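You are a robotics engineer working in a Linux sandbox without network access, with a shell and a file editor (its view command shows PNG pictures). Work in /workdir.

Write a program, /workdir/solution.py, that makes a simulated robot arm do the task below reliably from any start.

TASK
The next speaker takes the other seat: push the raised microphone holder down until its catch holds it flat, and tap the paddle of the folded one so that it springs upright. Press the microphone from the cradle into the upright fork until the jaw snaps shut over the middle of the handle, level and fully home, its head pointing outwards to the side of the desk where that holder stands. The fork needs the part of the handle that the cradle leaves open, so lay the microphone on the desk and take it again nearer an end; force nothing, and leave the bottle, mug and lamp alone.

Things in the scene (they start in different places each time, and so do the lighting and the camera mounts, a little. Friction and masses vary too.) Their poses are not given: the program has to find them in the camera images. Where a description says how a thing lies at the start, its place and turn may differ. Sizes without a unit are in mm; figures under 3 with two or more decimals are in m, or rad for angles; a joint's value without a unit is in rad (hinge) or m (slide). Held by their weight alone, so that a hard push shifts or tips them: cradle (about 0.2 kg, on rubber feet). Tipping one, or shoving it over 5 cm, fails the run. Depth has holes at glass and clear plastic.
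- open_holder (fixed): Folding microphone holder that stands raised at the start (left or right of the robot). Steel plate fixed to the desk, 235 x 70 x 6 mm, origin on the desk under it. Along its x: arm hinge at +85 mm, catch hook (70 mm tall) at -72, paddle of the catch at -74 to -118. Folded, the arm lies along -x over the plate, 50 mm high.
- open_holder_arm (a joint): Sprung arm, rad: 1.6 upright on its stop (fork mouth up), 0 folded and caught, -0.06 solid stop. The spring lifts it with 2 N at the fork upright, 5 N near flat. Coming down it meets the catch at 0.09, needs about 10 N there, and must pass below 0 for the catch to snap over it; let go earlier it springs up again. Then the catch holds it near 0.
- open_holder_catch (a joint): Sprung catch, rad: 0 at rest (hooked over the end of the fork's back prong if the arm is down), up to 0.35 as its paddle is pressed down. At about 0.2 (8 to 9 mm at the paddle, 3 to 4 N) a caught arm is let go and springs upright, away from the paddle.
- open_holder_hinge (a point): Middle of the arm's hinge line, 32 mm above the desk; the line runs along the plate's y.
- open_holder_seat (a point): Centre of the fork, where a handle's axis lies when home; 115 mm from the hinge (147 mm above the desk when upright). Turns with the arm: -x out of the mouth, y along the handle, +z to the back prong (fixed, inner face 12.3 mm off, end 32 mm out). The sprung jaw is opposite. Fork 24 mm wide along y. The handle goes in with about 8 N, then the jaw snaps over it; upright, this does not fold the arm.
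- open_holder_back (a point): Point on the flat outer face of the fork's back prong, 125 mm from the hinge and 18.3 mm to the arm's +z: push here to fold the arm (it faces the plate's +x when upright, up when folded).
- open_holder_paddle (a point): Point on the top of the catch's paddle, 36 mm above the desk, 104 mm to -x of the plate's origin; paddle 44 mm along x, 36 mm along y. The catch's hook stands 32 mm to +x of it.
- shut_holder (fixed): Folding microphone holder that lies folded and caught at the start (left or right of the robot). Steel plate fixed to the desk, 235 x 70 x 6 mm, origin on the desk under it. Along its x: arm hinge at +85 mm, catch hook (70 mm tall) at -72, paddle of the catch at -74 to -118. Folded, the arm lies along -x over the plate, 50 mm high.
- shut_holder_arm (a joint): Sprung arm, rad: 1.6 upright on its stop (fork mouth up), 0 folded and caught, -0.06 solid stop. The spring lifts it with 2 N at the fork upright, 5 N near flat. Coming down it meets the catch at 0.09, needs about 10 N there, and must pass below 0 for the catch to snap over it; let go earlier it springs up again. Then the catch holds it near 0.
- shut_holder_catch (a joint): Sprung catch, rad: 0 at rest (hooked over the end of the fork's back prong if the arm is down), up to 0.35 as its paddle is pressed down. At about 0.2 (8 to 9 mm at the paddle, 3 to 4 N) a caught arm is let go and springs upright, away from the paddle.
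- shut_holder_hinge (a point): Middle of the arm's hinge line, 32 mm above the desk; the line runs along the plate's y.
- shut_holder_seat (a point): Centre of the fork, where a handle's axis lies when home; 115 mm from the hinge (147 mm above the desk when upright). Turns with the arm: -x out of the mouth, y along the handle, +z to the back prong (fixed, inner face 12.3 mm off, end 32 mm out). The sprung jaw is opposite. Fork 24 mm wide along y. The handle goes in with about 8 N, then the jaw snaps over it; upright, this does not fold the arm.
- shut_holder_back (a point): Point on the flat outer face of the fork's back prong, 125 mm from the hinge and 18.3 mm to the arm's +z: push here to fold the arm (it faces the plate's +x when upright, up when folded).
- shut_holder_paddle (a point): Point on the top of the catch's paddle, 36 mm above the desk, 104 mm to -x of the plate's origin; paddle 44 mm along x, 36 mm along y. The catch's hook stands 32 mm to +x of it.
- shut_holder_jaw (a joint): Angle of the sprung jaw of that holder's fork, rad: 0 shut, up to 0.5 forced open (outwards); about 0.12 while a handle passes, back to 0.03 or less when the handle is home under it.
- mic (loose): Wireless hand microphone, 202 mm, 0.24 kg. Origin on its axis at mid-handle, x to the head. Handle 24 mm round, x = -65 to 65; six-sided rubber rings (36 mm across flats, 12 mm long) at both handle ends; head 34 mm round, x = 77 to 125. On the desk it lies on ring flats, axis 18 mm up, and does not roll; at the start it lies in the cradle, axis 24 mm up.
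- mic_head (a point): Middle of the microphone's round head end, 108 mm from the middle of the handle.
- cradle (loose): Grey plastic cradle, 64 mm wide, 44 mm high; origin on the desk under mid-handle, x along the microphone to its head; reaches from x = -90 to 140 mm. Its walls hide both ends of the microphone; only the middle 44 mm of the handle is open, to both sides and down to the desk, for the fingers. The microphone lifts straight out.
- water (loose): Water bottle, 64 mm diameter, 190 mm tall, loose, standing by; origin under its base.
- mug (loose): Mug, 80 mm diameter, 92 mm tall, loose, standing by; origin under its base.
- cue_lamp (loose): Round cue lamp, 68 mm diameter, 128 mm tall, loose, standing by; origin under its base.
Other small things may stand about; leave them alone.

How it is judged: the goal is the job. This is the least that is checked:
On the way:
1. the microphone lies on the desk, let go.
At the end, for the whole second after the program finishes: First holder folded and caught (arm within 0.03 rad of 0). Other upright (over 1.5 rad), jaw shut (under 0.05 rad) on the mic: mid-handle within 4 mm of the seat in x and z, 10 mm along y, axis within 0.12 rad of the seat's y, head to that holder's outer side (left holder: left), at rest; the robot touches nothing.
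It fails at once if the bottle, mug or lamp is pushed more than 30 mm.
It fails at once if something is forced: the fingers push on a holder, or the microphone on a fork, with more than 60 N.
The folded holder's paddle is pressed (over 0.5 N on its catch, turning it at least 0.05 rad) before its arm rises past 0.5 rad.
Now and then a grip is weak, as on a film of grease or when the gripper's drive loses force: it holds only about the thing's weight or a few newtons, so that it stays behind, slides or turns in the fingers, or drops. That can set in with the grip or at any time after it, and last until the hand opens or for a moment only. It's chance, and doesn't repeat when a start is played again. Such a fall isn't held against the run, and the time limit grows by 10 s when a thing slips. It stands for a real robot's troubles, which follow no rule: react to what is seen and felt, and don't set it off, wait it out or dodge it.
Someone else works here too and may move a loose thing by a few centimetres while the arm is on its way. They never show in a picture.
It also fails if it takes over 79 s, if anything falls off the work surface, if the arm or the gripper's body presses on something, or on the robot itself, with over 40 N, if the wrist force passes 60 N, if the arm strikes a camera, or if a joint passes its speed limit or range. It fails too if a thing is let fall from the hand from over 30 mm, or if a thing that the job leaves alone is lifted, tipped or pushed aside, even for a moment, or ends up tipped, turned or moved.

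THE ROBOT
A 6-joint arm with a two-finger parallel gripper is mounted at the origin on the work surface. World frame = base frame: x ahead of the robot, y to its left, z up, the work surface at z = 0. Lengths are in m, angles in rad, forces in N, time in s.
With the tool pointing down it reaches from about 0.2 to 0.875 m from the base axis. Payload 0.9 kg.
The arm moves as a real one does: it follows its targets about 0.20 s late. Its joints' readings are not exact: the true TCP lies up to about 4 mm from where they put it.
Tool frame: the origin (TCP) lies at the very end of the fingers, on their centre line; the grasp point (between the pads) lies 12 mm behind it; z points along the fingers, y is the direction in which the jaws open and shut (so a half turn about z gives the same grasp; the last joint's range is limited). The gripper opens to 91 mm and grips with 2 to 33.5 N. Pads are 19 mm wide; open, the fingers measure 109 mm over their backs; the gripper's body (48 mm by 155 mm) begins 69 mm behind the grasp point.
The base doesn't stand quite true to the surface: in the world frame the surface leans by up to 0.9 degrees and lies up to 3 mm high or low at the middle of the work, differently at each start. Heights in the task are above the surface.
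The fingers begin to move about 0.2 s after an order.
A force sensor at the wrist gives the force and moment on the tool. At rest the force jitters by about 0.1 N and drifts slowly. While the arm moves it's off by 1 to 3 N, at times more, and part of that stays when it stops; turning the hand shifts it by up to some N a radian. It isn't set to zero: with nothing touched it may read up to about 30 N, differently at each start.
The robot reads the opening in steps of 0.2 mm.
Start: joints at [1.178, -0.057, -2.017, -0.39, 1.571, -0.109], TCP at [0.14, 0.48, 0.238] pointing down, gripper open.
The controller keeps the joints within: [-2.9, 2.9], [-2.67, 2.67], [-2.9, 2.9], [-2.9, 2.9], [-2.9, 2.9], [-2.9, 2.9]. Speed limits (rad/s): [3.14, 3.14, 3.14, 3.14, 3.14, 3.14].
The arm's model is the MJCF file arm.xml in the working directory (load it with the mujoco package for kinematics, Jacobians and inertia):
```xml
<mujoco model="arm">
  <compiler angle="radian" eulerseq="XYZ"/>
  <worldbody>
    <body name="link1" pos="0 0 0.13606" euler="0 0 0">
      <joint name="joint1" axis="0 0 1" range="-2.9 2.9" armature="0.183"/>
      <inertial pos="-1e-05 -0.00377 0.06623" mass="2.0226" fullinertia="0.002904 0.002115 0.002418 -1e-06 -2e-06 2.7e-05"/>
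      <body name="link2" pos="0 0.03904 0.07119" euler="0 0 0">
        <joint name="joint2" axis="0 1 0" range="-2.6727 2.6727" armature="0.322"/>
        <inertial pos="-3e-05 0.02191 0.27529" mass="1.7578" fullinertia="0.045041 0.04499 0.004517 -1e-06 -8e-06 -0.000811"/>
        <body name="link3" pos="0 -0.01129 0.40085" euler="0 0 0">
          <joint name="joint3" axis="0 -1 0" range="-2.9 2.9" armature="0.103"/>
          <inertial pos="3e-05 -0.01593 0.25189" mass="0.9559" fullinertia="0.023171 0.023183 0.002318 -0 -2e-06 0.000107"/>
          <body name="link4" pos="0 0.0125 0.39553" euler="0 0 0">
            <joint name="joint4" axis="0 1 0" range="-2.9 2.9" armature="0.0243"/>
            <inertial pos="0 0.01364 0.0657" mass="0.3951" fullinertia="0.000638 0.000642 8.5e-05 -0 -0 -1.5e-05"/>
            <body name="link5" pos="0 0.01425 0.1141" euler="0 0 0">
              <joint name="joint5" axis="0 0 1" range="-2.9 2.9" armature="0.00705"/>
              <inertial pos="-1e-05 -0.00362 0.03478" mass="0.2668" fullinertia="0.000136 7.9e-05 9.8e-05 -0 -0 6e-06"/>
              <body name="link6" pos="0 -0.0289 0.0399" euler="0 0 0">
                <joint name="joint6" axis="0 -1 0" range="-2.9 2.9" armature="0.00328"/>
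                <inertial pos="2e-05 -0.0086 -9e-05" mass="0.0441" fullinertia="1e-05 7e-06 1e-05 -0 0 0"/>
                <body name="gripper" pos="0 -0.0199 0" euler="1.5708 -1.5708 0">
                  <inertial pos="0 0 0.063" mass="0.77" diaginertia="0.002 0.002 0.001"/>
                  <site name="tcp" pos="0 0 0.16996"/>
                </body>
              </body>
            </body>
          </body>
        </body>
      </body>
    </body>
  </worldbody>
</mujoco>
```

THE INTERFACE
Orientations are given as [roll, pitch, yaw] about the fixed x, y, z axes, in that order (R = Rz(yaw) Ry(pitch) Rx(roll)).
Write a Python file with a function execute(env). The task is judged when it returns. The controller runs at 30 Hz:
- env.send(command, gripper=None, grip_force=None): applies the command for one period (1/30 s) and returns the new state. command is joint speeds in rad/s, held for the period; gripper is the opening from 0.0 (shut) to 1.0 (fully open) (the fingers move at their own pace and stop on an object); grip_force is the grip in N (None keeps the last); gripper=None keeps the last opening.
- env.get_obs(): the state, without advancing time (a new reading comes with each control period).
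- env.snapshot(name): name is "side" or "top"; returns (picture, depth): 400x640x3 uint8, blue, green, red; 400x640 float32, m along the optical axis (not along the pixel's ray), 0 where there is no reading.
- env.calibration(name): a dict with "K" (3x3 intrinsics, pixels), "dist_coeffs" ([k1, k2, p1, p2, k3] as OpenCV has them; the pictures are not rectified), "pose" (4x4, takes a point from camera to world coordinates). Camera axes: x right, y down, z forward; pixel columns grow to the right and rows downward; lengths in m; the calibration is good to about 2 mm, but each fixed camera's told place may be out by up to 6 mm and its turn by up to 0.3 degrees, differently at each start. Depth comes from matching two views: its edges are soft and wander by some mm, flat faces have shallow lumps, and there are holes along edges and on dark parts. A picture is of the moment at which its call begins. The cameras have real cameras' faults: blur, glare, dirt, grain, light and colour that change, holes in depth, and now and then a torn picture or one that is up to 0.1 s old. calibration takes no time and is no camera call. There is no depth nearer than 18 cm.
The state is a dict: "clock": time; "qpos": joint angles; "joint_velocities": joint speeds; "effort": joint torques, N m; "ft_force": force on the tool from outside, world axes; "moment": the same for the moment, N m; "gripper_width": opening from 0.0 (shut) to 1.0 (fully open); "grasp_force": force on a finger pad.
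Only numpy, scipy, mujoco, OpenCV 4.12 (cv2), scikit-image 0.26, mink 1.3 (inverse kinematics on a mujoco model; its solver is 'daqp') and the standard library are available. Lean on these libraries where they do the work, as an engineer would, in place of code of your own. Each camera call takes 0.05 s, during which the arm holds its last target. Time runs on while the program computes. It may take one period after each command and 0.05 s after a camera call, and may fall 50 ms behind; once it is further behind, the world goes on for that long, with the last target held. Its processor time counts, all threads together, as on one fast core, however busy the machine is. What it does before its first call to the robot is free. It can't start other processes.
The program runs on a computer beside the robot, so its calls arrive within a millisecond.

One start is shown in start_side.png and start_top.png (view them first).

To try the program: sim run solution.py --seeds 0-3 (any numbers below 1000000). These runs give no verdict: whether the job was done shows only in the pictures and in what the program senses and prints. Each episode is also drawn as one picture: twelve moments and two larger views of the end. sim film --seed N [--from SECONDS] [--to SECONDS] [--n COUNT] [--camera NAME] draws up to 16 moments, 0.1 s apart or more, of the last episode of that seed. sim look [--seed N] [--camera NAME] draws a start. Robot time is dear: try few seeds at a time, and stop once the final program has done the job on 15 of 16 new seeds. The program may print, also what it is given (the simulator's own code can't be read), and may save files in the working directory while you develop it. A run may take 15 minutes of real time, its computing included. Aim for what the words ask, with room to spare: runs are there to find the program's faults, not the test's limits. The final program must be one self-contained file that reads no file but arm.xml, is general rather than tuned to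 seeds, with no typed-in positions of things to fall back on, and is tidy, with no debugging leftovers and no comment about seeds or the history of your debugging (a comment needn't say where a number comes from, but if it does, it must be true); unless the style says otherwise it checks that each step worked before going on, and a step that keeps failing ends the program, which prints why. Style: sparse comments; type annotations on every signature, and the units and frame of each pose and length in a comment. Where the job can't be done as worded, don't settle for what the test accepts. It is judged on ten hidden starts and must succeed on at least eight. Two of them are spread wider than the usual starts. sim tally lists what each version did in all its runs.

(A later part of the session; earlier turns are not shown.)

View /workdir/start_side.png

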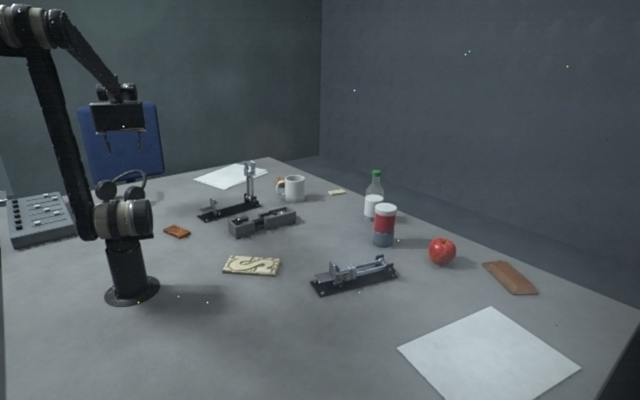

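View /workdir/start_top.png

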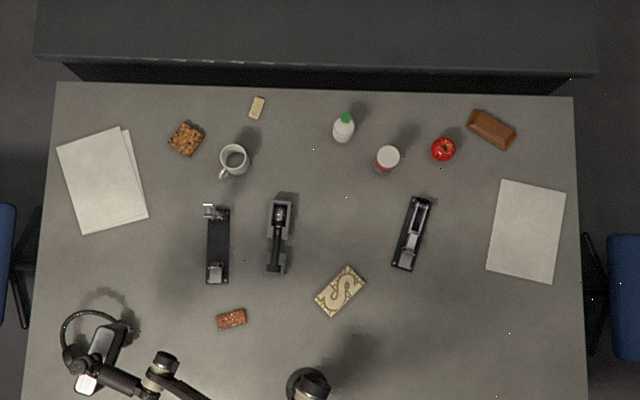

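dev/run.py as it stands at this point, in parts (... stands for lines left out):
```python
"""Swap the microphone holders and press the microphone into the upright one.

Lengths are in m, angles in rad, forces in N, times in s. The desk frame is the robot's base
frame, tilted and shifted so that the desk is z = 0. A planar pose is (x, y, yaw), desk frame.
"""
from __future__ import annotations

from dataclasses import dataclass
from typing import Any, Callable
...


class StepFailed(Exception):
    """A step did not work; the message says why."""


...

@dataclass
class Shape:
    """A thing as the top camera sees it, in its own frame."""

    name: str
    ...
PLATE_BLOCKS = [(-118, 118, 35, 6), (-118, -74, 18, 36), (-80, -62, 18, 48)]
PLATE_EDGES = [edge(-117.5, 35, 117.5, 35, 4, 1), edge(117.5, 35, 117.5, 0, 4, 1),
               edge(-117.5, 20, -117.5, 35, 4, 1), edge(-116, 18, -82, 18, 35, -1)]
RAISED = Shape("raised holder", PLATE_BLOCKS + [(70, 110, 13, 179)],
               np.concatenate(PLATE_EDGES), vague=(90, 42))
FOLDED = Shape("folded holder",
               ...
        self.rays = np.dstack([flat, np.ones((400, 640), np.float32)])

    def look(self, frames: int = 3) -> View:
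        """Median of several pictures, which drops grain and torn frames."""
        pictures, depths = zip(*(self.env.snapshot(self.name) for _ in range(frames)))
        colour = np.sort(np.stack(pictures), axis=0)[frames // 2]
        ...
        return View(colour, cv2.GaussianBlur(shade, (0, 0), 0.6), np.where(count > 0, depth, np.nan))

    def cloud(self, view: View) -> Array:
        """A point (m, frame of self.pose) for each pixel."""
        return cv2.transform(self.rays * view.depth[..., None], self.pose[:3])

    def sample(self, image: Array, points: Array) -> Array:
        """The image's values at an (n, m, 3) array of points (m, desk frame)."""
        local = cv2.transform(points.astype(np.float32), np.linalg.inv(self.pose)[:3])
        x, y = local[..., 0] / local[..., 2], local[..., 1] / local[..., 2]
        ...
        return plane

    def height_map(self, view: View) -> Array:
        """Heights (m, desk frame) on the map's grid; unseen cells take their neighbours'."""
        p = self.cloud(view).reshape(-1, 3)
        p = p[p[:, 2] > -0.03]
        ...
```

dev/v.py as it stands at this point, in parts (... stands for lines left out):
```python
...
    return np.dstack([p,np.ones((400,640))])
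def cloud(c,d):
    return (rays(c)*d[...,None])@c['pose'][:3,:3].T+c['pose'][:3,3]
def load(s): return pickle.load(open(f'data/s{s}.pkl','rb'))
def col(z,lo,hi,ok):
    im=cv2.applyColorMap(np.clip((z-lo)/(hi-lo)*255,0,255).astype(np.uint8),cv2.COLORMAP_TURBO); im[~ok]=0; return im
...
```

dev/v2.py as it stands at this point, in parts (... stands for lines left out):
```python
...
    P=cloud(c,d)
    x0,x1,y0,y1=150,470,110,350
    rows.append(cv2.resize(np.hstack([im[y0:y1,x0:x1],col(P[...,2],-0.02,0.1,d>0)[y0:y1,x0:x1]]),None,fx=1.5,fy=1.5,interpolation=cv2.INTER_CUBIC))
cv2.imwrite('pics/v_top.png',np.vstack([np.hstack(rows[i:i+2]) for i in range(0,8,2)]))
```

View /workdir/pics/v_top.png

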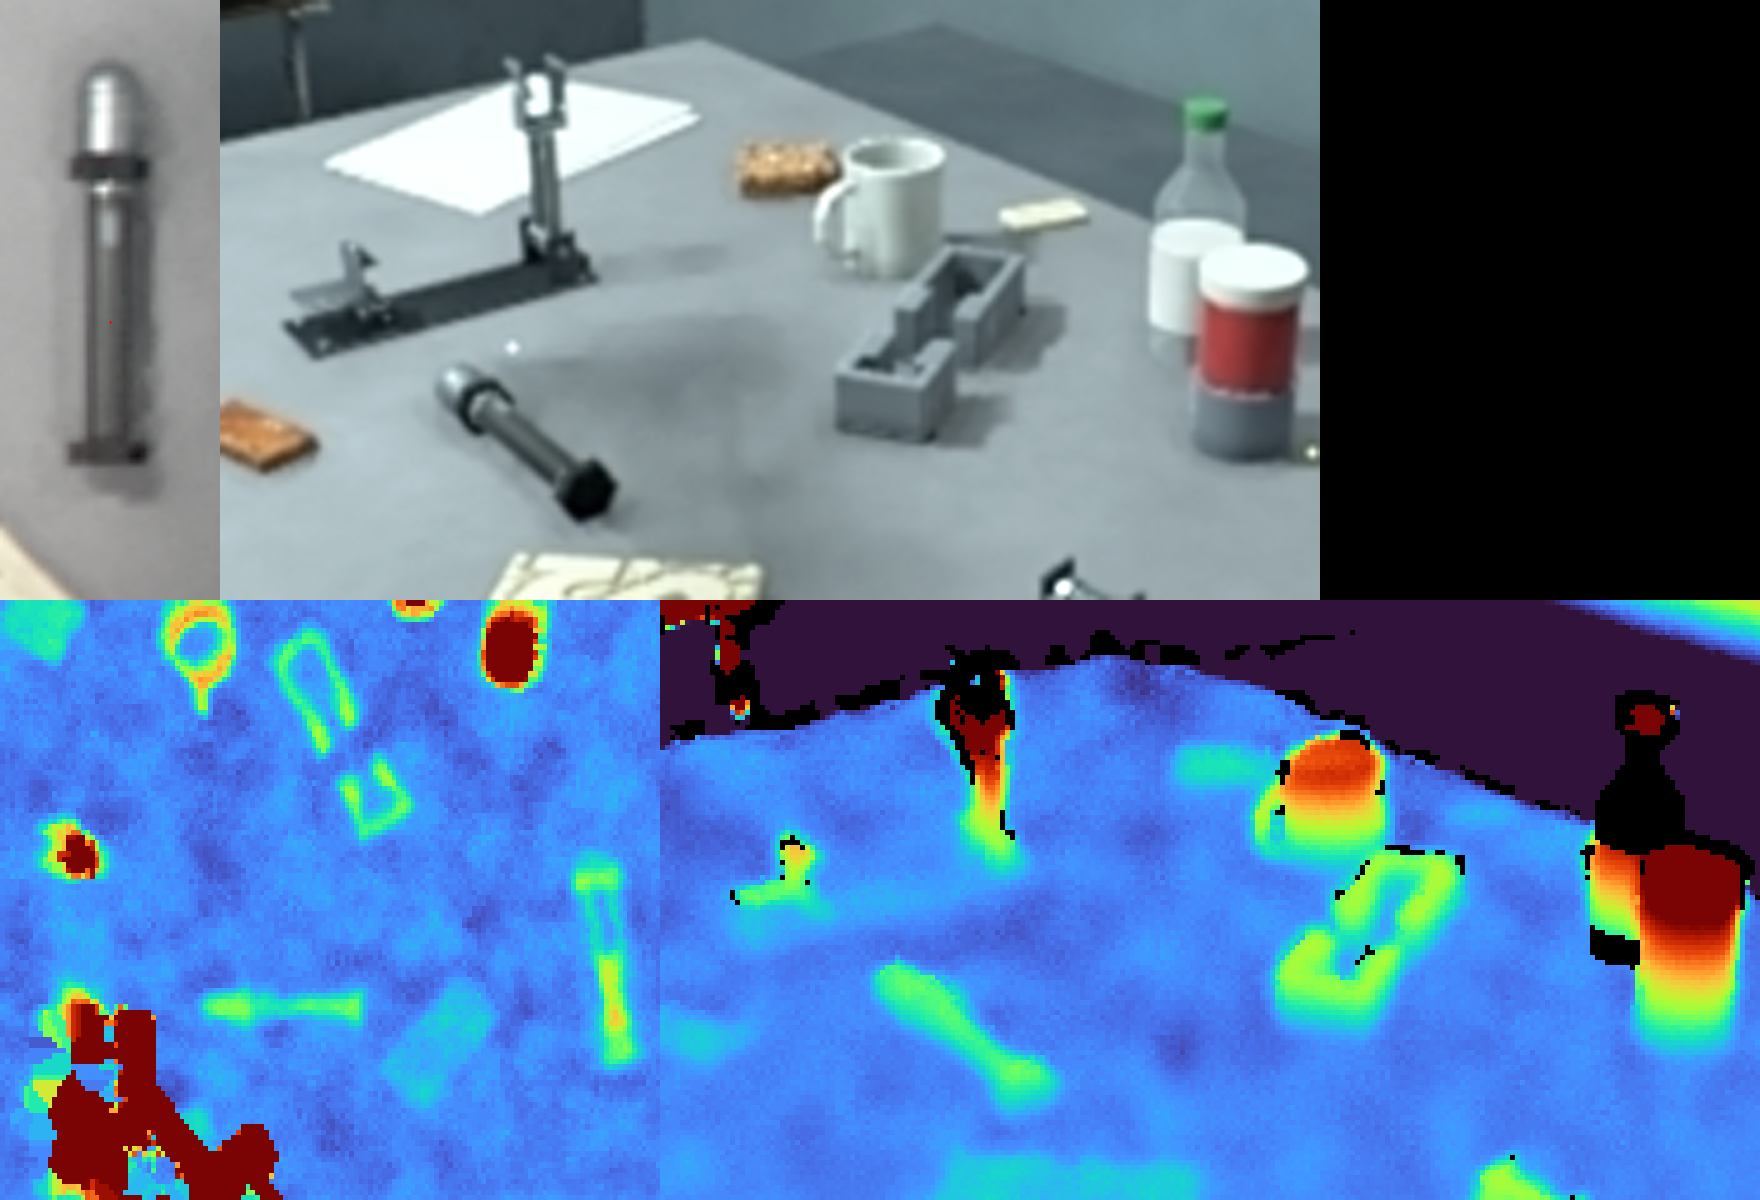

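```bash
cd /workdir; cat > solution.py <<'E'
"""Swap the microphone holders and press the microphone into the upright one.

Lengths are in m, angles in rad, forces in N and times in s, unless a comment says otherwise.
The desk frame is the base frame, tilted and shifted so that the desk is z = 0 and so that the
fingers find things where the top camera shows them. A planar pose is (x, y, yaw) of a thing and
a tool pose is (x, y, z, yaw) of the TCP with the fingers pointing down, both in the desk frame.
"""
from __future__ import annotations

from dataclasses import dataclass
from typing import Any, Callable

import cv2
import mink
import mujoco
import numpy as np
from scipy import ndimage
from scipy.spatial.transform import Rotation

Array = np.ndarray

DT = 1 / 30
JOINT_SPEED = 2.4  # rad/s
FIRM_GRIP, LIGHT_GRIP = 33.5, 3.0  # N

# Hand, m, tool frame.
OPEN = 0.091
PAD_HALF_WIDTH = 0.0095
GRASP_DEPTH = 0.012
TRAVEL_HEIGHT = 0.23  # m, desk frame: the TCP clears the bottle and an upright fork

# Holder, m, plate's frame; the seat and the prong's outer face are those of an upright arm.
HINGE_X, HINGE_Z = 0.085, 0.032
BACK_RADIUS, BACK_OFFSET = 0.125, 0.0183
SEAT_X, SEAT_Z = 0.0884, 0.147
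PRONG_FACE_X, PRONG_TOP = 0.1076, 0.179
FORK_HALF_WIDTH = 0.012
FOLDED_STOP_Z = 0.044
PADDLE_X, PADDLE_Z = -0.104, 0.036

# Microphone, m, along its own x; the heights of its axis are in the desk frame.
TAIL_X, HEAD_X = -0.077, 0.125
END_GRASP_X = 0.030
HANDLE_DIAMETER = 0.024
DESK_AXIS_Z, CRADLE_AXIS_Z = 0.018, 0.024

# Maps of the desk: corner (x, y) and cell size in m, desk frame.
MAP_CORNER = np.array([0.0, -0.72])
MAP_CELL = 0.006
MAP_SHAPE = (160, 240)
MAP_XY = MAP_CORNER + MAP_CELL * np.moveaxis(np.indices(MAP_SHAPE), 0, -1)
MATCH_CLIP = 0.05  # m; shapes are matched up to this height


class StepFailed(Exception):
    """A step did not work; the message says why."""


def rot_z(yaw: float) -> Array:
    c, s = np.cos(yaw), np.sin(yaw)
    return np.array([[c, -s, 0], [s, c, 0], [0, 0, 1]])


def wrap(angle: float, period: float = 2 * np.pi) -> float:
    return (angle + period / 2) % period - period / 2


def to_desk(pose: Array, points: Array | list[float]) -> Array:
    """Points (m) from the frame of a planar pose to the desk frame."""
    return np.asarray(points) @ rot_z(pose[2]).T + [pose[0], pose[1], 0]


def to_local(pose: Array, points: Array) -> Array:
    """Points (m) from the desk frame to the frame of a planar pose."""
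    return (points - [pose[0], pose[1], 0]) @ rot_z(pose[2])


def tool_at(pose: Array, x: float, z: float, yaw: float) -> Array:
    """Tool pose at x and z (m) in the frame of a planar pose; yaw is in the desk frame."""
    return np.r_[to_desk(pose, [x, 0, z]), yaw]


def with_height(tool: Array, z: float) -> Array:
    return np.r_[tool[:2], z, tool[3]]


def on_map(grid: Array, points: Array) -> Array:
    """A map's values at points (m, desk frame)."""
    cells = np.round((points[..., :2] - MAP_CORNER) / MAP_CELL).astype(int)
    cells = np.clip(cells, 0, np.array(MAP_SHAPE) - 1)
    return grid[cells[..., 0], cells[..., 1]]


def footprint(pose: Array, x_from: float, x_to: float, half_width: float) -> Array:
    """Map cells under a rectangle (m) in the frame of a planar pose."""
    x, y = np.moveaxis((MAP_XY - pose[:2]) @ rot_z(pose[2])[:2, :2], -1, 0)
    return (x > x_from) & (x < x_to) & (abs(y) < half_width)


def desk_to_base(plane: Array) -> Array:
    """4x4 transform (m) for a desk at z = plane . (x, y, 1) in the base frame."""
    transform = np.eye(4)
    transform[:3, :3] = Rotation.from_rotvec([plane[1], -plane[0], 0]).as_matrix()
    transform[2, 3] = plane[2]
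    return transform


# Shapes

def edge(x0: float, y0: float, x1: float, y1: float, z: float, sign: int) -> Array:
    """Pairs of points (m, thing's frame) astride an edge given in mm and its mirror image in y.

    The first of a pair is the brighter; sign is 1 if that is on the left, going from 0 to 1.
    """
    a, b = np.array([x0, y0, z], float), np.array([x1, y1, z], float)
    length = np.linalg.norm(b - a)
    count = max(2, round(length / 4))
    points = a + np.outer((np.arange(count) + 0.5) / count, b - a)
    left = 2.0 * sign * np.cross([0, 0, 1], b - a) / length
    pairs = np.stack([points + left, points - left], axis=1)
    return np.concatenate([pairs, pairs * [1, -1, 1]]) / 1000


@dataclass
class Shape:
    """A thing as the top camera sees it, in its own frame."""

    name: str
    blocks: list[tuple[float, float, float, float]]  # x from, x to, half width, height; mm
    outline: list[Array]
    vague: tuple[float, float] | None = None  # x and radius (mm) of a part that depth smears

    def __post_init__(self) -> None:
        self.edges = np.concatenate(self.outline)
        gx, gy = (np.indices((55, 55)) - 27) * MAP_CELL * 1000
        first, last = min(b[0] for b in self.blocks), max(b[1] for b in self.blocks)
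        width = max(b[2] for b in self.blocks)
        self.templates = []
        for yaw in np.linspace(-np.pi, np.pi, 72, endpoint=False):
            x, y = gx * np.cos(yaw) + gy * np.sin(yaw), gy * np.cos(yaw) - gx * np.sin(yaw)
            heights = np.zeros(x.shape, np.float32)
            for x0, x1, half, top in self.blocks:
                heights[(x > x0) & (x < x1) & (abs(y) < half)] = min(top / 1000, MATCH_CLIP)
            mask = (x > first - 16) & (x < last + 16) & (abs(y) < width + 16)
            if self.vague:
                mask &= (np.hypot(x - self.vague[0], y) > self.vague[1]) | (heights >= MATCH_CLIP)
            heights = cv2.GaussianBlur(heights, (0, 0), 0.8) * mask
            self.templates.append((yaw, heights, mask.astype(np.float32)))


PLATE_BLOCKS = [(-118, 118, 35, 6), (-118, -74, 18, 36), (-80, -62, 18, 48)]
PLATE_EDGES = [edge(-117.5, 35, 117.5, 35, 4, 1), edge(117.5, 35, 117.5, 0, 4, 1),
               edge(-117.5, 20, -117.5, 35, 4, 1), edge(-116, 18, -82, 18, 35, -1)]
RAISED = Shape("raised holder", PLATE_BLOCKS + [(70, 110, 13, 179)], PLATE_EDGES, (90, 42))
FOLDED = Shape("folded holder",
               PLATE_BLOCKS + [(74, 100, 26, 34), (0, 74, 17, 22), (-62, 0, 14, 50)],
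               PLATE_EDGES + [edge(-50, 12, -12, 12, 48, -1), edge(0, 17.5, 70, 17.5, 34, -1),
                              edge(8, 11.5, 70, 11.5, 34, 1), edge(6, 0, 6, 10, 35, 1)])
CRADLE = Shape("cradle", [(-90, -22, 32, 40), (22, 140, 32, 38), (-22, 22, 12, 34)],
               [edge(-58, 14, -22, 14, 44, 1), edge(22, 14, 58, 14, 44, 1),
                edge(-20, 12, 20, 12, 24, 1), edge(60, 22, 128, 22, 44, 1),
                edge(-80, 22, -62, 22, 44, 1), edge(-81, 0, -81, 22, 44, 1),
                edge(130, 22, 130, 0, 44, 1), edge(59, 14, 59, 22, 44, 1),
                edge(-60, 22, -60, 14, 44, 1)])
MIC = Shape("microphone", [(-77, -63, 20, 34), (-63, 63, 12, 28), (63, 123, 17, 34)],
            [edge(-60, 12, 56, 12, 18, 1), edge(-77, 20, -65, 20, 18, 1),
             edge(65, 20, 77, 20, 18, 1), edge(-77, 0, -77, 18, 27, 1),
             edge(-65, 20, -65, 13, 20, 1), edge(65, 13, 65, 20, 20, 1),
             edge(65, 0, 65, 10, 32, 1), edge(77, 18, 77, 0, 30, 1)])


# Seeing

@dataclass
class View:
    colour: Array
    shade: Array  # log brightness
    depth: Array  # m along the optical axis, NaN where unknown


class Camera:
    def __init__(self, env: Any, name: str) -> None:
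        self.env, self.name = env, name
        calibration = env.calibration(name)
        self.k, self.distortion = calibration["K"], calibration["dist_coeffs"]
        self.pose = calibration["pose"].copy()  # to the base frame; to the desk frame once levelled
        pixels = np.indices((400, 640), np.float32)[::-1].reshape(2, -1).T
        flat = cv2.undistortPoints(pixels[:, None], self.k, self.distortion).reshape(400, 640, 2)
        self.rays = np.dstack([flat, np.ones((400, 640), np.float32)])

    def look(self, frames: int = 3) -> View:
        """Median of several pictures, which drops grain and torn frames."""
        pictures, depths = zip(*(self.env.snapshot(self.name) for _ in range(frames)))
        colour = np.sort(np.stack(pictures), axis=0)[frames // 2]
        depths = np.sort(np.stack(depths), axis=0)
        count = (depths > 0).sum(axis=0)
        depth = np.take_along_axis(depths, (frames - 1 - count // 2)[None], axis=0)[0]
        shade = np.log(cv2.cvtColor(colour, cv2.COLOR_BGR2GRAY).astype(np.float32) + 25)
        return View(colour, cv2.GaussianBlur(shade, (0, 0), 0.6), np.where(count, depth, np.nan))

    def cloud(self, view: View) -> Array:
        """A point (m, frame of self.pose) for each pixel."""
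        return cv2.transform(self.rays * view.depth[..., None], self.pose[:3])

    def sample(self, image: Array, points: Array) -> Array:
        """The image's values at an (n, m, 3) array of points (m, desk frame)."""
        local = cv2.transform(points.astype(np.float32), np.linalg.inv(self.pose)[:3])
        x, y = local[..., 0] / local[..., 2], local[..., 1] / local[..., 2]
        r2 = x * x + y * y
        scale = 1 + r2 * (float(self.distortion[0]) + r2 * float(self.distortion[1]))
        (fx, _, cx), (_, fy, cy) = self.k[:2].tolist()
        return cv2.remap(image, fx * x * scale + cx, fy * y * scale + cy, cv2.INTER_LINEAR,
                         borderMode=cv2.BORDER_REPLICATE)

    def level(self, view: View) -> Array:
        """Refer the camera to the desk it sees, and return that plane (see desk_to_base)."""
        p = self.cloud(view)[::3, ::3].reshape(-1, 3)
        p = p[(p[:, 0] > 0.1) & (p[:, 0] < 0.8) & (abs(p[:, 1]) < 0.5) & (abs(p[:, 2]) < 0.04)]
        design, keep = np.c_[p[:, :2], np.ones(len(p))], np.ones(len(p), bool)
        for limit in (0.015, 0.01, 0.007, 0.007, 0.007):
            plane = np.linalg.lstsq(design[keep], p[keep, 2], rcond=None)[0]
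            keep = abs(design @ plane - p[:, 2]) < limit
        self.pose = np.linalg.inv(desk_to_base(plane)) @ self.pose
        return plane

    def height_map(self, view: View) -> Array:
        """Heights (m, desk frame) on the map's grid; unseen cells take their neighbours'."""
        p = self.cloud(view).reshape(-1, 3)
        p = p[(p[:, 2] > -0.03) & (p[:, 2] < 0.21)]
        i, j = np.round((p[:, :2] - MAP_CORNER) / MAP_CELL).astype(int).T
        inside = (i >= 0) & (i < MAP_SHAPE[0]) & (j >= 0) & (j < MAP_SHAPE[1])
        heights = np.full(MAP_SHAPE, -1, np.float32)
        np.maximum.at(heights, (i[inside], j[inside]), p[inside, 2])
        nearest = ndimage.distance_transform_edt(heights == -1, return_indices=True)[1]
        heights = heights[tuple(nearest)]
        return heights - np.median(heights)

    def outlines(self, view: View) -> Array:
        """Map cells with a sharp change of colour: the rims of things too flat for depth."""
        smooth = cv2.GaussianBlur(cv2.medianBlur(view.colour, 5).astype(np.float32), (0, 0), 1)
        steps = cv2.morphologyEx(np.log(smooth + 25), cv2.MORPH_GRADIENT, np.ones((3, 3)))
        return self.sample(steps.max(axis=2), np.dstack([MAP_XY, np.zeros(MAP_SHAPE)])) > 0.16


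def match_heights(heights: Array, shape: Shape) -> list[tuple[float, Array]]:
    """The distinct planar poses that suit a height map best, each with its relative misfit."""
    margin = len(shape.templates[0][1]) // 2
    padded = np.pad(np.clip(heights, 0, MATCH_CLIP), margin)
    found = []
    for yaw, template, mask in shape.templates:
        squares = (cv2.matchTemplate(padded ** 2, mask, cv2.TM_CCORR)
                   - 2 * cv2.matchTemplate(padded, template, cv2.TM_CCORR))
        least, _, (j, i), _ = cv2.minMaxLoc(squares)
        found.append((1 + least / (template ** 2).sum(), np.r_[MAP_XY[i, j], yaw]))
    distinct: list[tuple[float, Array]] = []
    for misfit, pose in sorted(found, key=lambda item: item[0]):
        if all(np.hypot(*(pose - p)[:2]) > 0.04 or abs(wrap(pose[2] - p[2])) > 0.4
               for _, p in distinct):
            distinct.append((misfit, pose))
    return distinct[:3]


def fit_edges(camera: Camera, view: View, edges: Array, pose: Array) -> tuple[float, Array]:
    """Contrast (up to 1) and planar pose at which a model's edges lie best on the picture's."""
    for step, turn, count in ((0.003, 0.025, 7), (0.002, 0.02, 3), (0.001, 0.008, 2),
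                              (0.0004, 0.003, 2)):
        span = np.arange(-count, count + 1)
        shifts = np.stack(np.meshgrid(span, span, [0]), axis=-1).reshape(-1, 3) * step
        best = (-np.inf, pose)
        for yaw in pose[2] + span * turn:
            points = to_desk(np.r_[pose[:2], yaw], edges.reshape(-1, 3))
            shade = camera.sample(view.shade, points + shifts[:, None])
            contrast = np.tanh((shade[:, ::2] - shade[:, 1::2]) / 0.5).mean(axis=1)
            k = contrast.argmax()
            if contrast[k] > best[0]:
                best = (float(contrast[k]), np.r_[pose[:2] + shifts[k, :2], yaw])
        pose = best[1]
    return best


def find(camera: Camera, view: View, heights: Array, shape: Shape) -> Array:
    """Planar pose of a thing that rests on the desk."""
    results = []
    for misfit, rough in match_heights(heights, shape):
        contrast, pose = fit_edges(camera, view, shape.edges, rough)
        results.append((contrast - misfit, pose))
    score, pose = max(results, key=lambda item: item[0])
    note(shape.name, [round(float(r[0]), 2) for r in results], pose)  #D
    if score < -0.05:
        raise StepFailed(f"the {shape.name} is not to be seen")
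    return pose


# Moving

class Arm:
    """Drives the hand through tool poses; the jaws open along the y axis of a pose."""

    def __init__(self, env: Any, model: mujoco.MjModel) -> None:
        self.env = env
        self.state = env.get_obs()
        self.target = mink.Configuration(model, self.state["qpos"].copy())
        self.actual = mink.Configuration(model)
        self.task = mink.FrameTask("tcp", "site", position_cost=1.0, orientation_cost=0.3)
        self.limits = [mink.ConfigurationLimit(model)]
        self.frame = np.eye(4)  # desk frame to base frame, m
        self.trim = np.zeros(4)  # what the servo falls short of a tool pose at rest
        self.opening, self.grip = OPEN, LIGHT_GRIP
        self.zero = self.state["ft_force"].copy()
        self.holding = False

    def _tool_pose(self, configuration: mink.Configuration) -> Array:
        in_base = configuration.get_transform_frame_to_world("tcp", "site").as_matrix()
        tool = np.linalg.solve(self.frame, in_base)
        return np.r_[tool[:3, 3], np.arctan2(tool[1, 0], tool[0, 0])]

    @property
    def goal(self) -> Array:
        return self._tool_pose(self.target) - self.trim

    @property
    def pose(self) -> Array:
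        self.actual.update(self.state["qpos"])
        return self._tool_pose(self.actual)

    @property
    def force(self) -> Array:
        return self.state["ft_force"] - self.zero

    @property
    def width(self) -> float:
        return self.state["gripper_width"] * OPEN

    def correct_frame(self, error: Array) -> None:
        """Take in that a thing was felt further by error (m, desk frame) than it was seen."""
        note("error mm", error * 1000)  #D
        self.frame[:3, 3] += self.frame[:3, :3] @ error

    def step(self, pose: Array | None = None) -> None:
        """One control period towards a tool pose, or standing still."""
        speeds = np.zeros(6)
        if pose is not None:
            pose = pose + self.trim
            tool = np.eye(4)
            tool[:3, :3], tool[:3, 3] = rot_z(pose[3]) @ np.diag([1, -1, -1]), pose[:3]
            self.task.set_target(mink.SE3.from_matrix(self.frame @ tool))
            before = self.target.q
            for _ in range(2):
                self.target.integrate_inplace(mink.solve_ik(
                    self.target, [self.task], DT, "daqp", damping=1e-6, limits=self.limits), DT)
            speeds = (self.target.q - before) / DT
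            speeds /= max(1.0, abs(speeds).max() / JOINT_SPEED)
            self.target.update(before + speeds * DT)
        self.state = self.env.send(speeds, self.opening / OPEN, self.grip)
        log(self)  #D
        if self.holding and self.width < HANDLE_DIAMETER / 2:
            self.holding = False
            raise StepFailed("the microphone slipped out of the fingers")

    def wait(self, duration: float) -> None:
        for _ in range(round(duration / DT)):
            self.step()

    def mean_force(self) -> Array:
        readings = []
        for _ in range(3):
            self.step()
            readings.append(self.force)
        return np.mean(readings, axis=0)

    def settle(self) -> None:
        """Come to rest in free air, take up the servo's error and zero the force."""
        self.wait(0.3)
        self.zero = self.zero + self.mean_force()
        goal = self.goal
        self.trim = self.trim + np.clip(goal - self.pose, -0.004, 0.004)
        self.step(goal)

    def follow(self, path: list[Array], speed: float = 0.5) -> None:
        """Move through tool poses with rounded corners; speed is in m/s, halved up and down."""
        points = np.array([self.goal] + path)
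        gaps = np.diff(points, axis=0)
        durations = np.maximum(np.linalg.norm(gaps[:, :3] * [1, 1, 2], axis=1) / speed,
                               abs(gaps[:, 3]) / 1.9)
        times = np.r_[0, np.cumsum(durations + 1e-6)]
        ticks = np.arange(-5 * DT, times[-1] + 6 * DT, DT)
        track = np.stack([np.interp(ticks, times, column) for column in points.T], axis=1)
        window = np.hanning(13)
        for pose in ndimage.convolve1d(track, window / window.sum(), axis=0, mode="nearest"):
            self.step(pose)

    def travel(self, pose: Array, height: float = TRAVEL_HEIGHT, speed: float = 0.5) -> None:
        """Go up to a height (m, desk frame), across, and down to a tool pose."""
        start = self.goal
        self.follow([with_height(start, max(height, start[2])),
                     with_height(pose, max(height, pose[2])), pose], speed)

    def creep(self, end: Array, speed: float, stop: Callable[[], bool]) -> bool:
        """Move straight towards a tool pose at speed (m/s); True if stop() ended the move."""
        start = self.goal
        count = int(np.linalg.norm((end - start)[:3]) / (speed * DT)) + 1
        for k in range(1, count + 1):
            self.step(start + (end - start) * k / count)
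            if stop():
                return True
        return False

    def press(self, floor: float, speed: float, force: float, linger: bool = True) -> float | None:
        """Go down until pushed back with force, and return that height; None at the floor.

        Heights are of the TCP (m, desk frame). Lingering lets the arm catch up at the floor.
        """
        def felt() -> bool:
            return self.force[2] > force

        hit = self.creep(with_height(self.goal, floor), speed, felt)
        for _ in range(8 if linger else 0):
            if not hit:
                self.step()
                hit = felt()
        if not hit:
            return None
        height = self.pose[2]
        self.step(with_height(self.goal, height))
        return height

    def feel_sideways(self, narrowest: float) -> tuple[Array, Array] | None:
        """Close slowly until a finger touches; where (m, desk frame) and the way it was pushed."""
        self.grip = LIGHT_GRIP
        while self.width > narrowest:
            self.opening = max(self.opening - 0.002, 0.0)
            self.step()
            if self.state["grasp_force"] > 0.25:
                pose, reach = self.pose, self.width / 2 + 0.0005
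                self.opening = OPEN
                across = rot_z(pose[3])[:, 1]
                outwards = across * np.sign(self.mean_force() @ across)
                return pose[:3] + reach * outwards, outwards
        self.opening = OPEN
        return None

    def open_to(self, width: float) -> None:
        self.holding, self.opening = False, width
        for _ in range(30):
            if self.width > min(width - 0.002, 0.06):
                break
            self.step()

    def yaw_for(self, heading: float, turn: float = 0.0) -> float:
        """The nearest tool yaw along a heading that leaves the wrist room for a further turn."""
        now = self.goal[3]
        options = wrap(heading, np.pi) + np.array([-np.pi, 0, np.pi])
        extent = np.maximum(abs(options), abs(options + turn))
        return options[np.argmin(abs(options - now) + 100 * np.maximum(extent - 2.0, 0))]


# The job

def attempt(step: Callable[[], None], tries: int) -> None:
    for left in reversed(range(tries)):
        try:
            return step()
        except StepFailed as failure:
            if not left:
                raise
            print(f"trying again: {failure}")


class Job:
    def __init__(self, env: Any, model: mujoco.MjModel) -> None:
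        self.arm = Arm(env, model)
        self.top, self.side = Camera(env, "top"), Camera(env, "side")
        self.arm.frame = desk_to_base((self.top.level(self.top.look())
                                       + self.side.level(self.side.look())) / 2)

    def run(self) -> None:
        attempt(self.survey, 3)
        attempt(self.fold_holder, 3)
        attempt(self.raise_holder, 3)
        attempt(self.move_microphone, 6)
        self.check_other_holder()

    def survey(self) -> None:
        view = self.top.look(5)
        self.side_view = self.side.look()
        heights = self.top.height_map(view)
        self.old = find(self.top, view, heights, RAISED)
        self.new = find(self.top, view, heights, FOLDED)
        self.cradle = find(self.top, view, heights, CRADLE)
        self.mic, self.mic_z = self.cradle, CRADLE_AXIS_Z
        self.seat = np.r_[to_desk(self.new, [SEAT_X, 0, 0])[:2],
                          wrap(self.new[2], np.pi) + np.sign(self.new[1] - self.old[1]) * np.pi / 2]

        # The desk as it will be once the holders have swapped.
        self.clutter = self.top.outlines(view) | (cv2.medianBlur(heights, 3) > 0.013)
        for holder in (self.old, self.new):
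            self.clutter |= footprint(holder, -0.12, 0.12, 0.037)
        self.skyline = heights
        self.skyline[footprint(self.old, 0.04, 0.135, 0.045)] = 0.05
        self.skyline[footprint(self.new, 0.06, 0.11, 0.02)] = PRONG_TOP

    def fold_holder(self) -> None:
        arm, holder = self.arm, self.old
        yaw = arm.yaw_for(holder[2])

        def on_back(angle: float) -> Array:
            """Tool pose with the fingertips' edge on the back prong at an angle of the arm."""
            x = HINGE_X - BACK_RADIUS * np.cos(angle) + BACK_OFFSET * np.sin(angle)
            z = HINGE_Z + BACK_RADIUS * np.sin(angle) + BACK_OFFSET * np.cos(angle)
            return tool_at(holder, x + PAD_HALF_WIDTH, z, yaw)

        note("fold")  #D
        arm.opening, arm.grip = 0.008, FIRM_GRIP
        touch_x, touch_z = PRONG_FACE_X + PAD_HALF_WIDTH, PRONG_TOP - 0.018
        arm.travel(tool_at(holder, touch_x + 0.026, touch_z, yaw))
        arm.settle()
        along = rot_z(holder[2])[:, 0]
        if not arm.creep(tool_at(holder, touch_x - 0.035, touch_z, yaw), 0.05,
                         lambda: arm.force @ along > 1.0 and arm.state["grasp_force"] > 0.2):
            raise StepFailed("the fingers missed the raised holder")
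        arm.correct_frame(along * (to_local(holder, arm.pose[:3])[0] + 0.001 - touch_x))
        arm.follow([on_back(angle) for angle in np.linspace(1.45, 0.2, 14)], 0.2)

        for force in (15.0, 22.0):
            stop = arm.press(FOLDED_STOP_Z + 0.012, 0.03, force, linger=False)
            stop = stop or arm.press(FOLDED_STOP_Z - 0.016, 0.013, force)
            if stop is None:
                break
            arm.follow([with_height(arm.goal, stop + 0.022)], 0.2)
            arm.wait(0.1)
            note("stop", stop, arm.force, arm.state["grasp_force"])  #D
            if arm.mean_force()[2] < 2.0 and abs(stop - FOLDED_STOP_Z) < 0.014:
                arm.correct_frame(np.array([0, 0, stop - FOLDED_STOP_Z]))
                return
        arm.follow([on_back(angle) for angle in np.linspace(0.3, 1.7, 14)], 0.2)
        raise StepFailed("the catch does not hold the folded arm")

    def raise_holder(self) -> None:
        arm, holder = self.arm, self.new
        note("paddle")  #D
        arm.opening = 0.0
        above = tool_at(holder, PADDLE_X - 0.002, PADDLE_Z + 0.012, arm.yaw_for(holder[2]))
        arm.travel(above, self.safe_height(arm.goal, above))
        arm.settle()
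        if not arm.creep(with_height(above, PADDLE_Z - 0.016), 0.025, lambda: arm.force[2] > 1.3):
            raise StepFailed("the fingers missed the paddle")
        arm.correct_frame(np.array([0, 0, arm.pose[2] + 0.0005 - PADDLE_Z]))
        arm.press(PADDLE_Z - 0.012, 0.02, 9.0)
        arm.follow([with_height(above, 0.09)])
        arm.opening = OPEN
        self.feel_fork()

    def feel_fork(self) -> None:
        """Touch the upright fork's back and side, which ties the camera's frame to the hand's."""
        arm, holder = self.arm, self.new
        z = PRONG_TOP - 0.016
        note("feel")  #D
        for x in (SEAT_X - 0.009, SEAT_X - 0.019):
            around = tool_at(holder, x, z, arm.yaw_for(holder[2] + np.pi / 2))
            arm.travel(around, TRAVEL_HEIGHT - 0.015)
            arm.settle()
            touch = arm.feel_sideways(0.02)
            if touch is None:
                raise StepFailed("the folded holder did not spring upright")
            point, outwards = touch
            if outwards @ rot_z(holder[2])[:, 0] > 0:
                break
        else:
            raise StepFailed("the fork's back prong was not felt")
        arm.correct_frame(outwards * (to_local(holder, point)[0] - PRONG_FACE_X))

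        yaw = arm.yaw_for(holder[2])
        arm.wait(0.2)
        arm.follow([tool_at(holder, SEAT_X, z, (yaw + around[3]) / 2),
                    tool_at(holder, PRONG_FACE_X - 0.004, z, yaw)])
        arm.opening = 0.07
        arm.settle()
        touch = arm.feel_sideways(0.015)
        if touch is None:
            raise StepFailed("the fork's side was not felt")
        point, outwards = touch
        middle = to_local(holder, point - FORK_HALF_WIDTH * outwards)
        arm.correct_frame(rot_z(holder[2])[:, 1] * middle[1])
        arm.open_to(OPEN)

    def move_microphone(self) -> None:
        try:
            if self.mic is None:
                self.find_microphone()
            if self.mic_z > DESK_AXIS_Z:
                spot = self.free_spot()
                self.take(0.0, spot[2])
                self.lay_down(spot)
                self.find_microphone()
            self.take(END_GRASP_X, self.seat[2])
            self.insert()
            self.check_microphone()
        except StepFailed as failure:
            note("failed", failure)  #D
            if self.arm.holding:
                self.lay_down(self.free_spot())
            self.mic = None
            raise

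    def safe_height(self, start: Array, end: Array, length: float = 0.02) -> float:
        """TCP height (m, desk frame) that clears the way between two tool poses.

        Whatever is carried reaches as far as length (m) from the TCP, along the tool's x.
        """
        rod = np.outer(np.linspace(-length, length, 9), [1, 0, 0])
        way = np.linspace(start, end, 25)
        swept = np.array([to_desk(pose[[0, 1, 3]], rod) for pose in way])
        under_fingers = on_map(ndimage.maximum_filter(self.skyline, 15), swept).max()
        under_body = on_map(ndimage.maximum_filter(self.skyline, 31), way).max()
        return float(np.clip(max(under_fingers + 0.055, under_body - 0.04), 0.1, TRAVEL_HEIGHT))

    def free_spot(self) -> Array:
        """A planar pose for the microphone on bare desk, with room for the hand."""
        clutter = self.clutter | footprint(self.cradle, -0.092, 0.142, 0.034)
        room = ndimage.distance_transform_edt(~clutter) * MAP_CELL
        headroom = ndimage.distance_transform_edt(self.skyline < 0.075) * MAP_CELL
        places = MAP_XY[::2, ::2].reshape(-1, 2)
        radius = np.hypot(*places.T)
        places = places[(radius > 0.3) & (radius < 0.65) & (places[:, 0] > 0.24)
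                        & (abs(places[:, 1]) < 0.45)]
        body = [[x, 0] for x in np.linspace(TAIL_X, HEAD_X, 12)]
        fingers = [[x, y] for x in (0, END_GRASP_X) for y in (-0.035, 0.035)]
        palm = [[x, y] for x in (0, END_GRASP_X) for y in (-0.06, 0, 0.06)]
        detour = np.hypot(*(places - self.arm.goal[:2]).T) + np.hypot(*(places - self.cradle[:2]).T)
        best = (-np.inf, 0.0, self.seat)
        for turn in np.linspace(-np.pi / 2, np.pi / 2, 13):
            axes = rot_z(self.seat[2] + turn)[:2, :2].T
            gap = np.minimum(on_map(room, places[:, None] + (body + fingers) @ axes).min(axis=1),
                             on_map(headroom, places[:, None] + palm @ axes).min(axis=1) - 0.02)
            merit = np.minimum(gap, 0.07) - 0.03 * detour - 0.01 * abs(turn)
            k = merit.argmax()
            if merit[k] > best[0]:
                best = (merit[k], gap[k], np.r_[places[k], self.seat[2] + turn])
        note("spot", best)  #D
        if best[1] < 0.028:
            raise StepFailed("there is no room on the desk for the microphone")
        return best[2]

    def stand_aside(self, place: Array) -> None:
        """Swing the arm out of the top camera's view of a place (x, y in m, desk frame)."""
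        radius = np.hypot(*place[:2])
        side = 1.0 if place[1] > self.top.pose[1, 3] else -1.0
        bearing = np.arctan2(place[1], place[0]) + side * np.arcsin(min(0.23 / radius, 0.75))
        xy = np.clip(radius - 0.1, 0.32, 0.45) * np.array([np.cos(bearing), np.sin(bearing)])
        aside = np.r_[xy, TRAVEL_HEIGHT, self.arm.goal[3]]
        height = self.safe_height(self.arm.goal, aside)
        self.arm.follow([with_height(self.arm.goal, max(height, self.arm.goal[2])), aside])
        self.arm.wait(0.15)

    def find_microphone(self) -> None:
        """Look for the microphone, on the desk or in the cradle."""
        self.arm.open_to(0.07)
        self.stand_aside(self.arm.goal)
        note("find")  #D
        self.side_view = self.side.look()
        view = self.top.look()
        heights = self.top.height_map(view)
        try:
            self.mic, self.mic_z = find(self.top, view, heights, MIC), DESK_AXIS_Z
        except StepFailed:
            self.cradle = find(self.top, view, heights, CRADLE)
            self.mic, self.mic_z = self.cradle, CRADLE_AXIS_Z

    def check_unmoved(self) -> None:
        """The side camera must not see through where the microphone was when it was found."""
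        before, now = self.side_view, self.side.look()
        x, y, z = np.moveaxis(to_local(self.mic, self.side.cloud(before)), -1, 0)
        was_there = (x > -0.11) & (x < 0.16) & (abs(y) < 0.05) & (z > 0.014) & (z < 0.06)
        further = (now.depth - before.depth)[was_there]
        gone = np.mean(further[further > -0.02] > 0.022)
        note("gone", gone, was_there.sum(), (further > -0.02).sum())  #D
        if gone > 0.04:
            raise StepFailed("the microphone has been moved")

    def take(self, x: float, heading: float) -> None:
        """Grip the handle at x (m, microphone's frame) and lift it, to be turned to a heading."""
        arm = self.arm
        note("take")  #D
        yaw = arm.yaw_for(self.mic[2], wrap(heading - self.mic[2]))
        grasp = tool_at(self.mic, x, self.mic_z - GRASP_DEPTH, yaw)
        above = with_height(grasp, self.mic_z + 0.036)
        arm.opening = 0.07
        arm.travel(above, self.safe_height(arm.goal, above))
        arm.settle()
        self.check_unmoved()
        blocked = (arm.press(self.mic_z + 0.004, 0.03, 4.0, linger=False)
                   or arm.press(grasp[2], 0.05, 4.0, linger=False))
        if blocked:
            raise StepFailed("the fingers met something on their way to the handle")
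        self.check_unmoved()

        arm.opening, arm.grip = 0.0, FIRM_GRIP
        for _ in range(30):
            arm.step()
            if arm.state["grasp_force"] > 0.8 * FIRM_GRIP:
                break
        arm.wait(0.1)
        note("gripped", arm.width, arm.force, arm.pose - grasp)  #D
        if abs(arm.width - HANDLE_DIAMETER) > 0.003:
            raise StepFailed("the fingers did not close on the handle")
        arm.holding = True
        self.held_x, self.held_turn = x, self.mic[2] - yaw
        self.held_depth = self.mic_z - arm.pose[2]
        arm.follow([with_height(grasp, self.mic_z + 0.045)], 0.25)
        note("lifted", arm.width, arm.force)  #D

    def holding_at(self, pose: Array, z: float) -> Array:
        """Tool pose that puts the held microphone at a planar pose, its axis at z (m)."""
        return tool_at(pose, self.held_x, z - self.held_depth, wrap(pose[2] - self.held_turn))

    def lay_down(self, spot: Array) -> None:
        arm = self.arm
        note("lay")  #D
        down = self.holding_at(spot, DESK_AXIS_Z)
        above = with_height(down, down[2] + 0.015)
        arm.travel(above, self.safe_height(arm.goal, above, HEAD_X), 0.35)
        arm.settle()
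        height = arm.press(down[2] - 0.008, 0.015, 3.5)
        note("laid", height, down[2])  #D
        arm.open_to(0.07)

    def insert(self) -> None:
        arm = self.arm
        note("insert")  #D
        home = self.holding_at(self.seat, SEAT_Z)
        arm.travel(with_height(home, TRAVEL_HEIGHT - 0.015), TRAVEL_HEIGHT + 0.01, 0.4)
        arm.settle()
        self.side.look(); self.top.look()  #D
        note("down")  #D
        height = (arm.press(home[2] + 0.045, 0.08, 14.0, linger=False)
                  or arm.press(home[2] + 0.02, 0.03, 14.0, linger=False)
                  or arm.press(home[2] - 0.008, 0.012, 16.0))
        note("home", height, home, arm.pose)  #D
        arm.wait(0.4)
        arm.creep(with_height(arm.goal, home[2] + 0.006), 0.01, lambda: arm.force[2] < -3)
        note("tug", arm.pose, arm.force)  #D
        arm.press(home[2] - 0.008, 0.012, 6.0)
        arm.wait(0.3)
        arm.open_to(0.07)

    def check_microphone(self) -> None:
        self.arm.follow([with_height(self.arm.goal, TRAVEL_HEIGHT - 0.02)], 0.4)
        self.stand_aside(self.seat)
        note("check")  #D
        self.side.look()  #D
        view = self.top.look()
        edges = MIC.edges + [0, 0, SEAT_Z - DESK_AXIS_Z]
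        contrast, pose = fit_edges(self.top, view, edges, self.seat)
        note("seated", contrast, to_local(self.seat, np.r_[pose[:2], 0]), pose[2] - self.seat[2])  #D

    def check_other_holder(self) -> None:
        pass


def execute(env: Any) -> None:
    cv2.setNumThreads(1)
    model = mujoco.MjModel.from_xml_path("arm.xml")
    try:
        Job(env, model).run()
        print("done: the microphone is in the upright holder")
    except StepFailed as failure:
        print(f"gave up: {failure}")
E
mv solution.py dev/sol.py
cat > dev/rec.py <<'E'

import pickle as _pk, hashlib as _hl
np.set_printoptions(precision=4,suppress=True,linewidth=200)
_D={'log':[],'mark':[],'snaps':[]}; _T=[0.]
def log(arm):
    s=arm.state; _T[0]=s['clock']; _D['log'].append(np.r_[s['clock'],arm.goal,arm.pose,s['ft_force'],s['moment'],arm.width,s['grasp_force'],arm.opening])
def note(n,*a):
    _D['mark'].append((_T[0],n)); print(f'{_T[0]:.1f}',n,*[round(float(x),4) if isinstance(x,(float,np.floating)) else x for x in a])
class _Env:
    def __init__(s,e): s.e=e
    def __getattr__(s,n): return getattr(s.e,n)
    def snapshot(s,n):
        r=s.e.snapshot(n); _D['snaps'].append((_T[0],n,r)); return r
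_ex=execute
def execute(env):
    try: _ex(_Env(env))
    finally:
        _D['cal']={n:env.calibration(n) for n in('top','side')}; _D['log']=np.array(_D['log'])
        h=_hl.md5(_D['cal']['top']['pose'].tobytes()).hexdigest()[:6]; print('REC',h)
        _pk.dump(_D,open(f'data/r_{h}.pkl','wb'))
E
cat > dev/go.sh <<'E'
#!/bin/bash
# usage: go.sh seeds [extra file]
cd /workdir; cat dev/sol.py dev/rec.py $2 > dev/run.py; sim run dev/run.py --seeds $1 | tee dev/last.txt
awk '/^seed [0-9]+: /{s=$2; sub(":","",s)} /REC/{system("mv data/r_"$2".pkl data/r"s".pkl")}' dev/last.txt
E
chmod +x dev/go.sh
cat > dev/off.py <<'E'
import sys,time,pickle
exec(open('dev/sol.py').read().replace('from __future__ import annotations','')); exec(open('dev/rec.py').read())
class Env:
    def __init__(s,D): s.D=D; s.i=0
    def calibration(s,n): return s.D['cal'][n]
    def snapshot(s,n): s.i+=1; return s.D[n][s.i%5]
    def get_obs(s): return s.D['obs']
E
cat > dev/t3.py <<'E'
exec(open('dev/off.py').read())
model=mujoco.MjModel.from_xml_path('arm.xml'); out=[]
for s in range(8):
    t=time.time(); j=Job(Env(pickle.load(open(f'data/s{s}.pkl','rb'))),model); j.survey(); t1=time.time()
    j.arm.goal; Arm.goal=property(lambda a:np.r_[j.seat[:2],.2,0]); sp=j.free_spot(); print(t1-t,time.time()-t1)
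    im=np.dstack([j.clutter*160,np.clip(j.skyline*1200,0,255),footprint(sp,-.077,.125,.02)*255]).astype(np.uint8)
    out.append(cv2.resize(im[::-1,::-1],None,fx=2,fy=2,interpolation=0))
cv2.imwrite('pics/v_top.png',np.vstack([np.hstack(out[:4]),np.hstack(out[4:])]))
E
python dev/t3.py
```

View /workdir/pics/v_top.png

```text
0.0 raised holder [0.09, -0.36, -0.32] [ 0.4804  0.3036 -0.3868]
0.0 folded holder [0.56, 0.11, -0.32] [ 0.5196 -0.1824  0.1323]
0.0 cradle [0.46, 0.05, 0.02] [ 0.6    -0.0414 -0.4163]
0.0 spot (np.float64(0.054311988654561986), np.float64(0.06997142273814361), array([ 0.408 ,  0.06  , -1.4385]))
0.6329107284545898 0.0201265811920166
0.0 raised holder [0.22, -0.26, -0.3] [ 0.3806 -0.2906  0.1343]
0.0 folded holder [0.36, -0.04, -0.4] [ 0.398   0.37   -0.0493]
0.0 cradle [0.61, 0.23, -0.06] [0.609  0.0314 0.5566]
0.0 spot (np.float64(0.057438627430341754), np.float64(0.07200000000000001), array([0.456 , 0.132 , 1.5215]))
0.6446266174316406 0.019524097442626953
0.0 raised holder [0.25, -0.25, -0.32] [ 0.455   0.295  -0.4441]
0.0 folded holder [0.59, 0.04, -0.45] [ 0.4994 -0.1894 -0.2668]
0.0 cradle [0.7, 0.06, 0.1] [ 0.538  -0.0186  0.4363]
0.0 spot (np.float64(0.053973685491404244), np.float64(0.07224956747275378), array([ 0.36  ,  0.048 , -1.8376]))
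0.6398279666900635 0.018918752670288086
0.0 raised holder [0.44, -0.2, -0.3] [ 0.523  -0.233   0.1443]
0.0 folded holder [0.59, 0.08, -0.24] [ 0.5626  0.2544 -0.2008]
0.0 cradle [0.73, 0.14, -0.03] [0.4692 0.0466 0.3521]
0.0 spot (np.float64(0.05205483905878069), np.float64(0.0670820393249937), array([0.336, 0.168, 1.37 ]))
0.6592693328857422 0.020869731903076172
0.0 raised holder [0.39, -0.39, -0.3] [0.4616 0.3484 0.0895]
0.0 folded holder [0.62, 0.08, -0.18] [ 0.5058 -0.2614 -0.1995]
0.0 cradle [0.64, 0.09, -0.02] [ 0.5696 -0.062   0.4243]
0.0 spot (np.float64(0.052662141787710066), np.float64(0.07022819946431776), array([ 0.432 ,  0.072 , -1.7703]))
0.6771936416625977 0.019855976104736328
0.0 raised holder [0.32, -0.22, -0.25] [ 0.4908 -0.368  -0.0153]
0.0 folded holder [0.43, -0.03, -0.21] [ 0.4834  0.3926 -0.2738]
0.0 cradle [0.66, 0.08, -0.02] [ 0.535 -0.035  0.018]
0.0 spot (np.float64(0.05688160486351417), np.float64(0.07200000000000001), array([0.468, 0.144, 1.297]))
0.6392900943756104 0.01937127113342285
0.0 raised holder [0.37, -0.21, -0.35] [ 0.4614  0.3796 -0.2503]
0.0 folded holder [0.61, 0.11, -0.26] [ 0.4816 -0.1986 -0.1003]
0.0 cradle [0.7, 0.11, 0.0] [0.486  0.0334 0.6901]
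0.0 spot (np.float64(0.05451351678365942), np.float64(0.07299315036357863), array([ 0.3   , -0.048 , -1.6711]))
0.6459364891052246 0.019481420516967773
0.0 raised holder [0.42, -0.15, -0.14] [ 0.5264 -0.236  -0.3491]
0.0 folded holder [0.61, 0.06, -0.24] [0.498  0.2584 0.1958]
0.0 cradle [0.66, 0.03, 0.23] [ 0.5584 -0.09   -0.2528]
0.0 spot (np.float64(0.051099955113665635), np.float64(0.07421590126111789), array([0.552, 0.06 , 2.552]))
0.6206278800964355 0.0189211368560791
```

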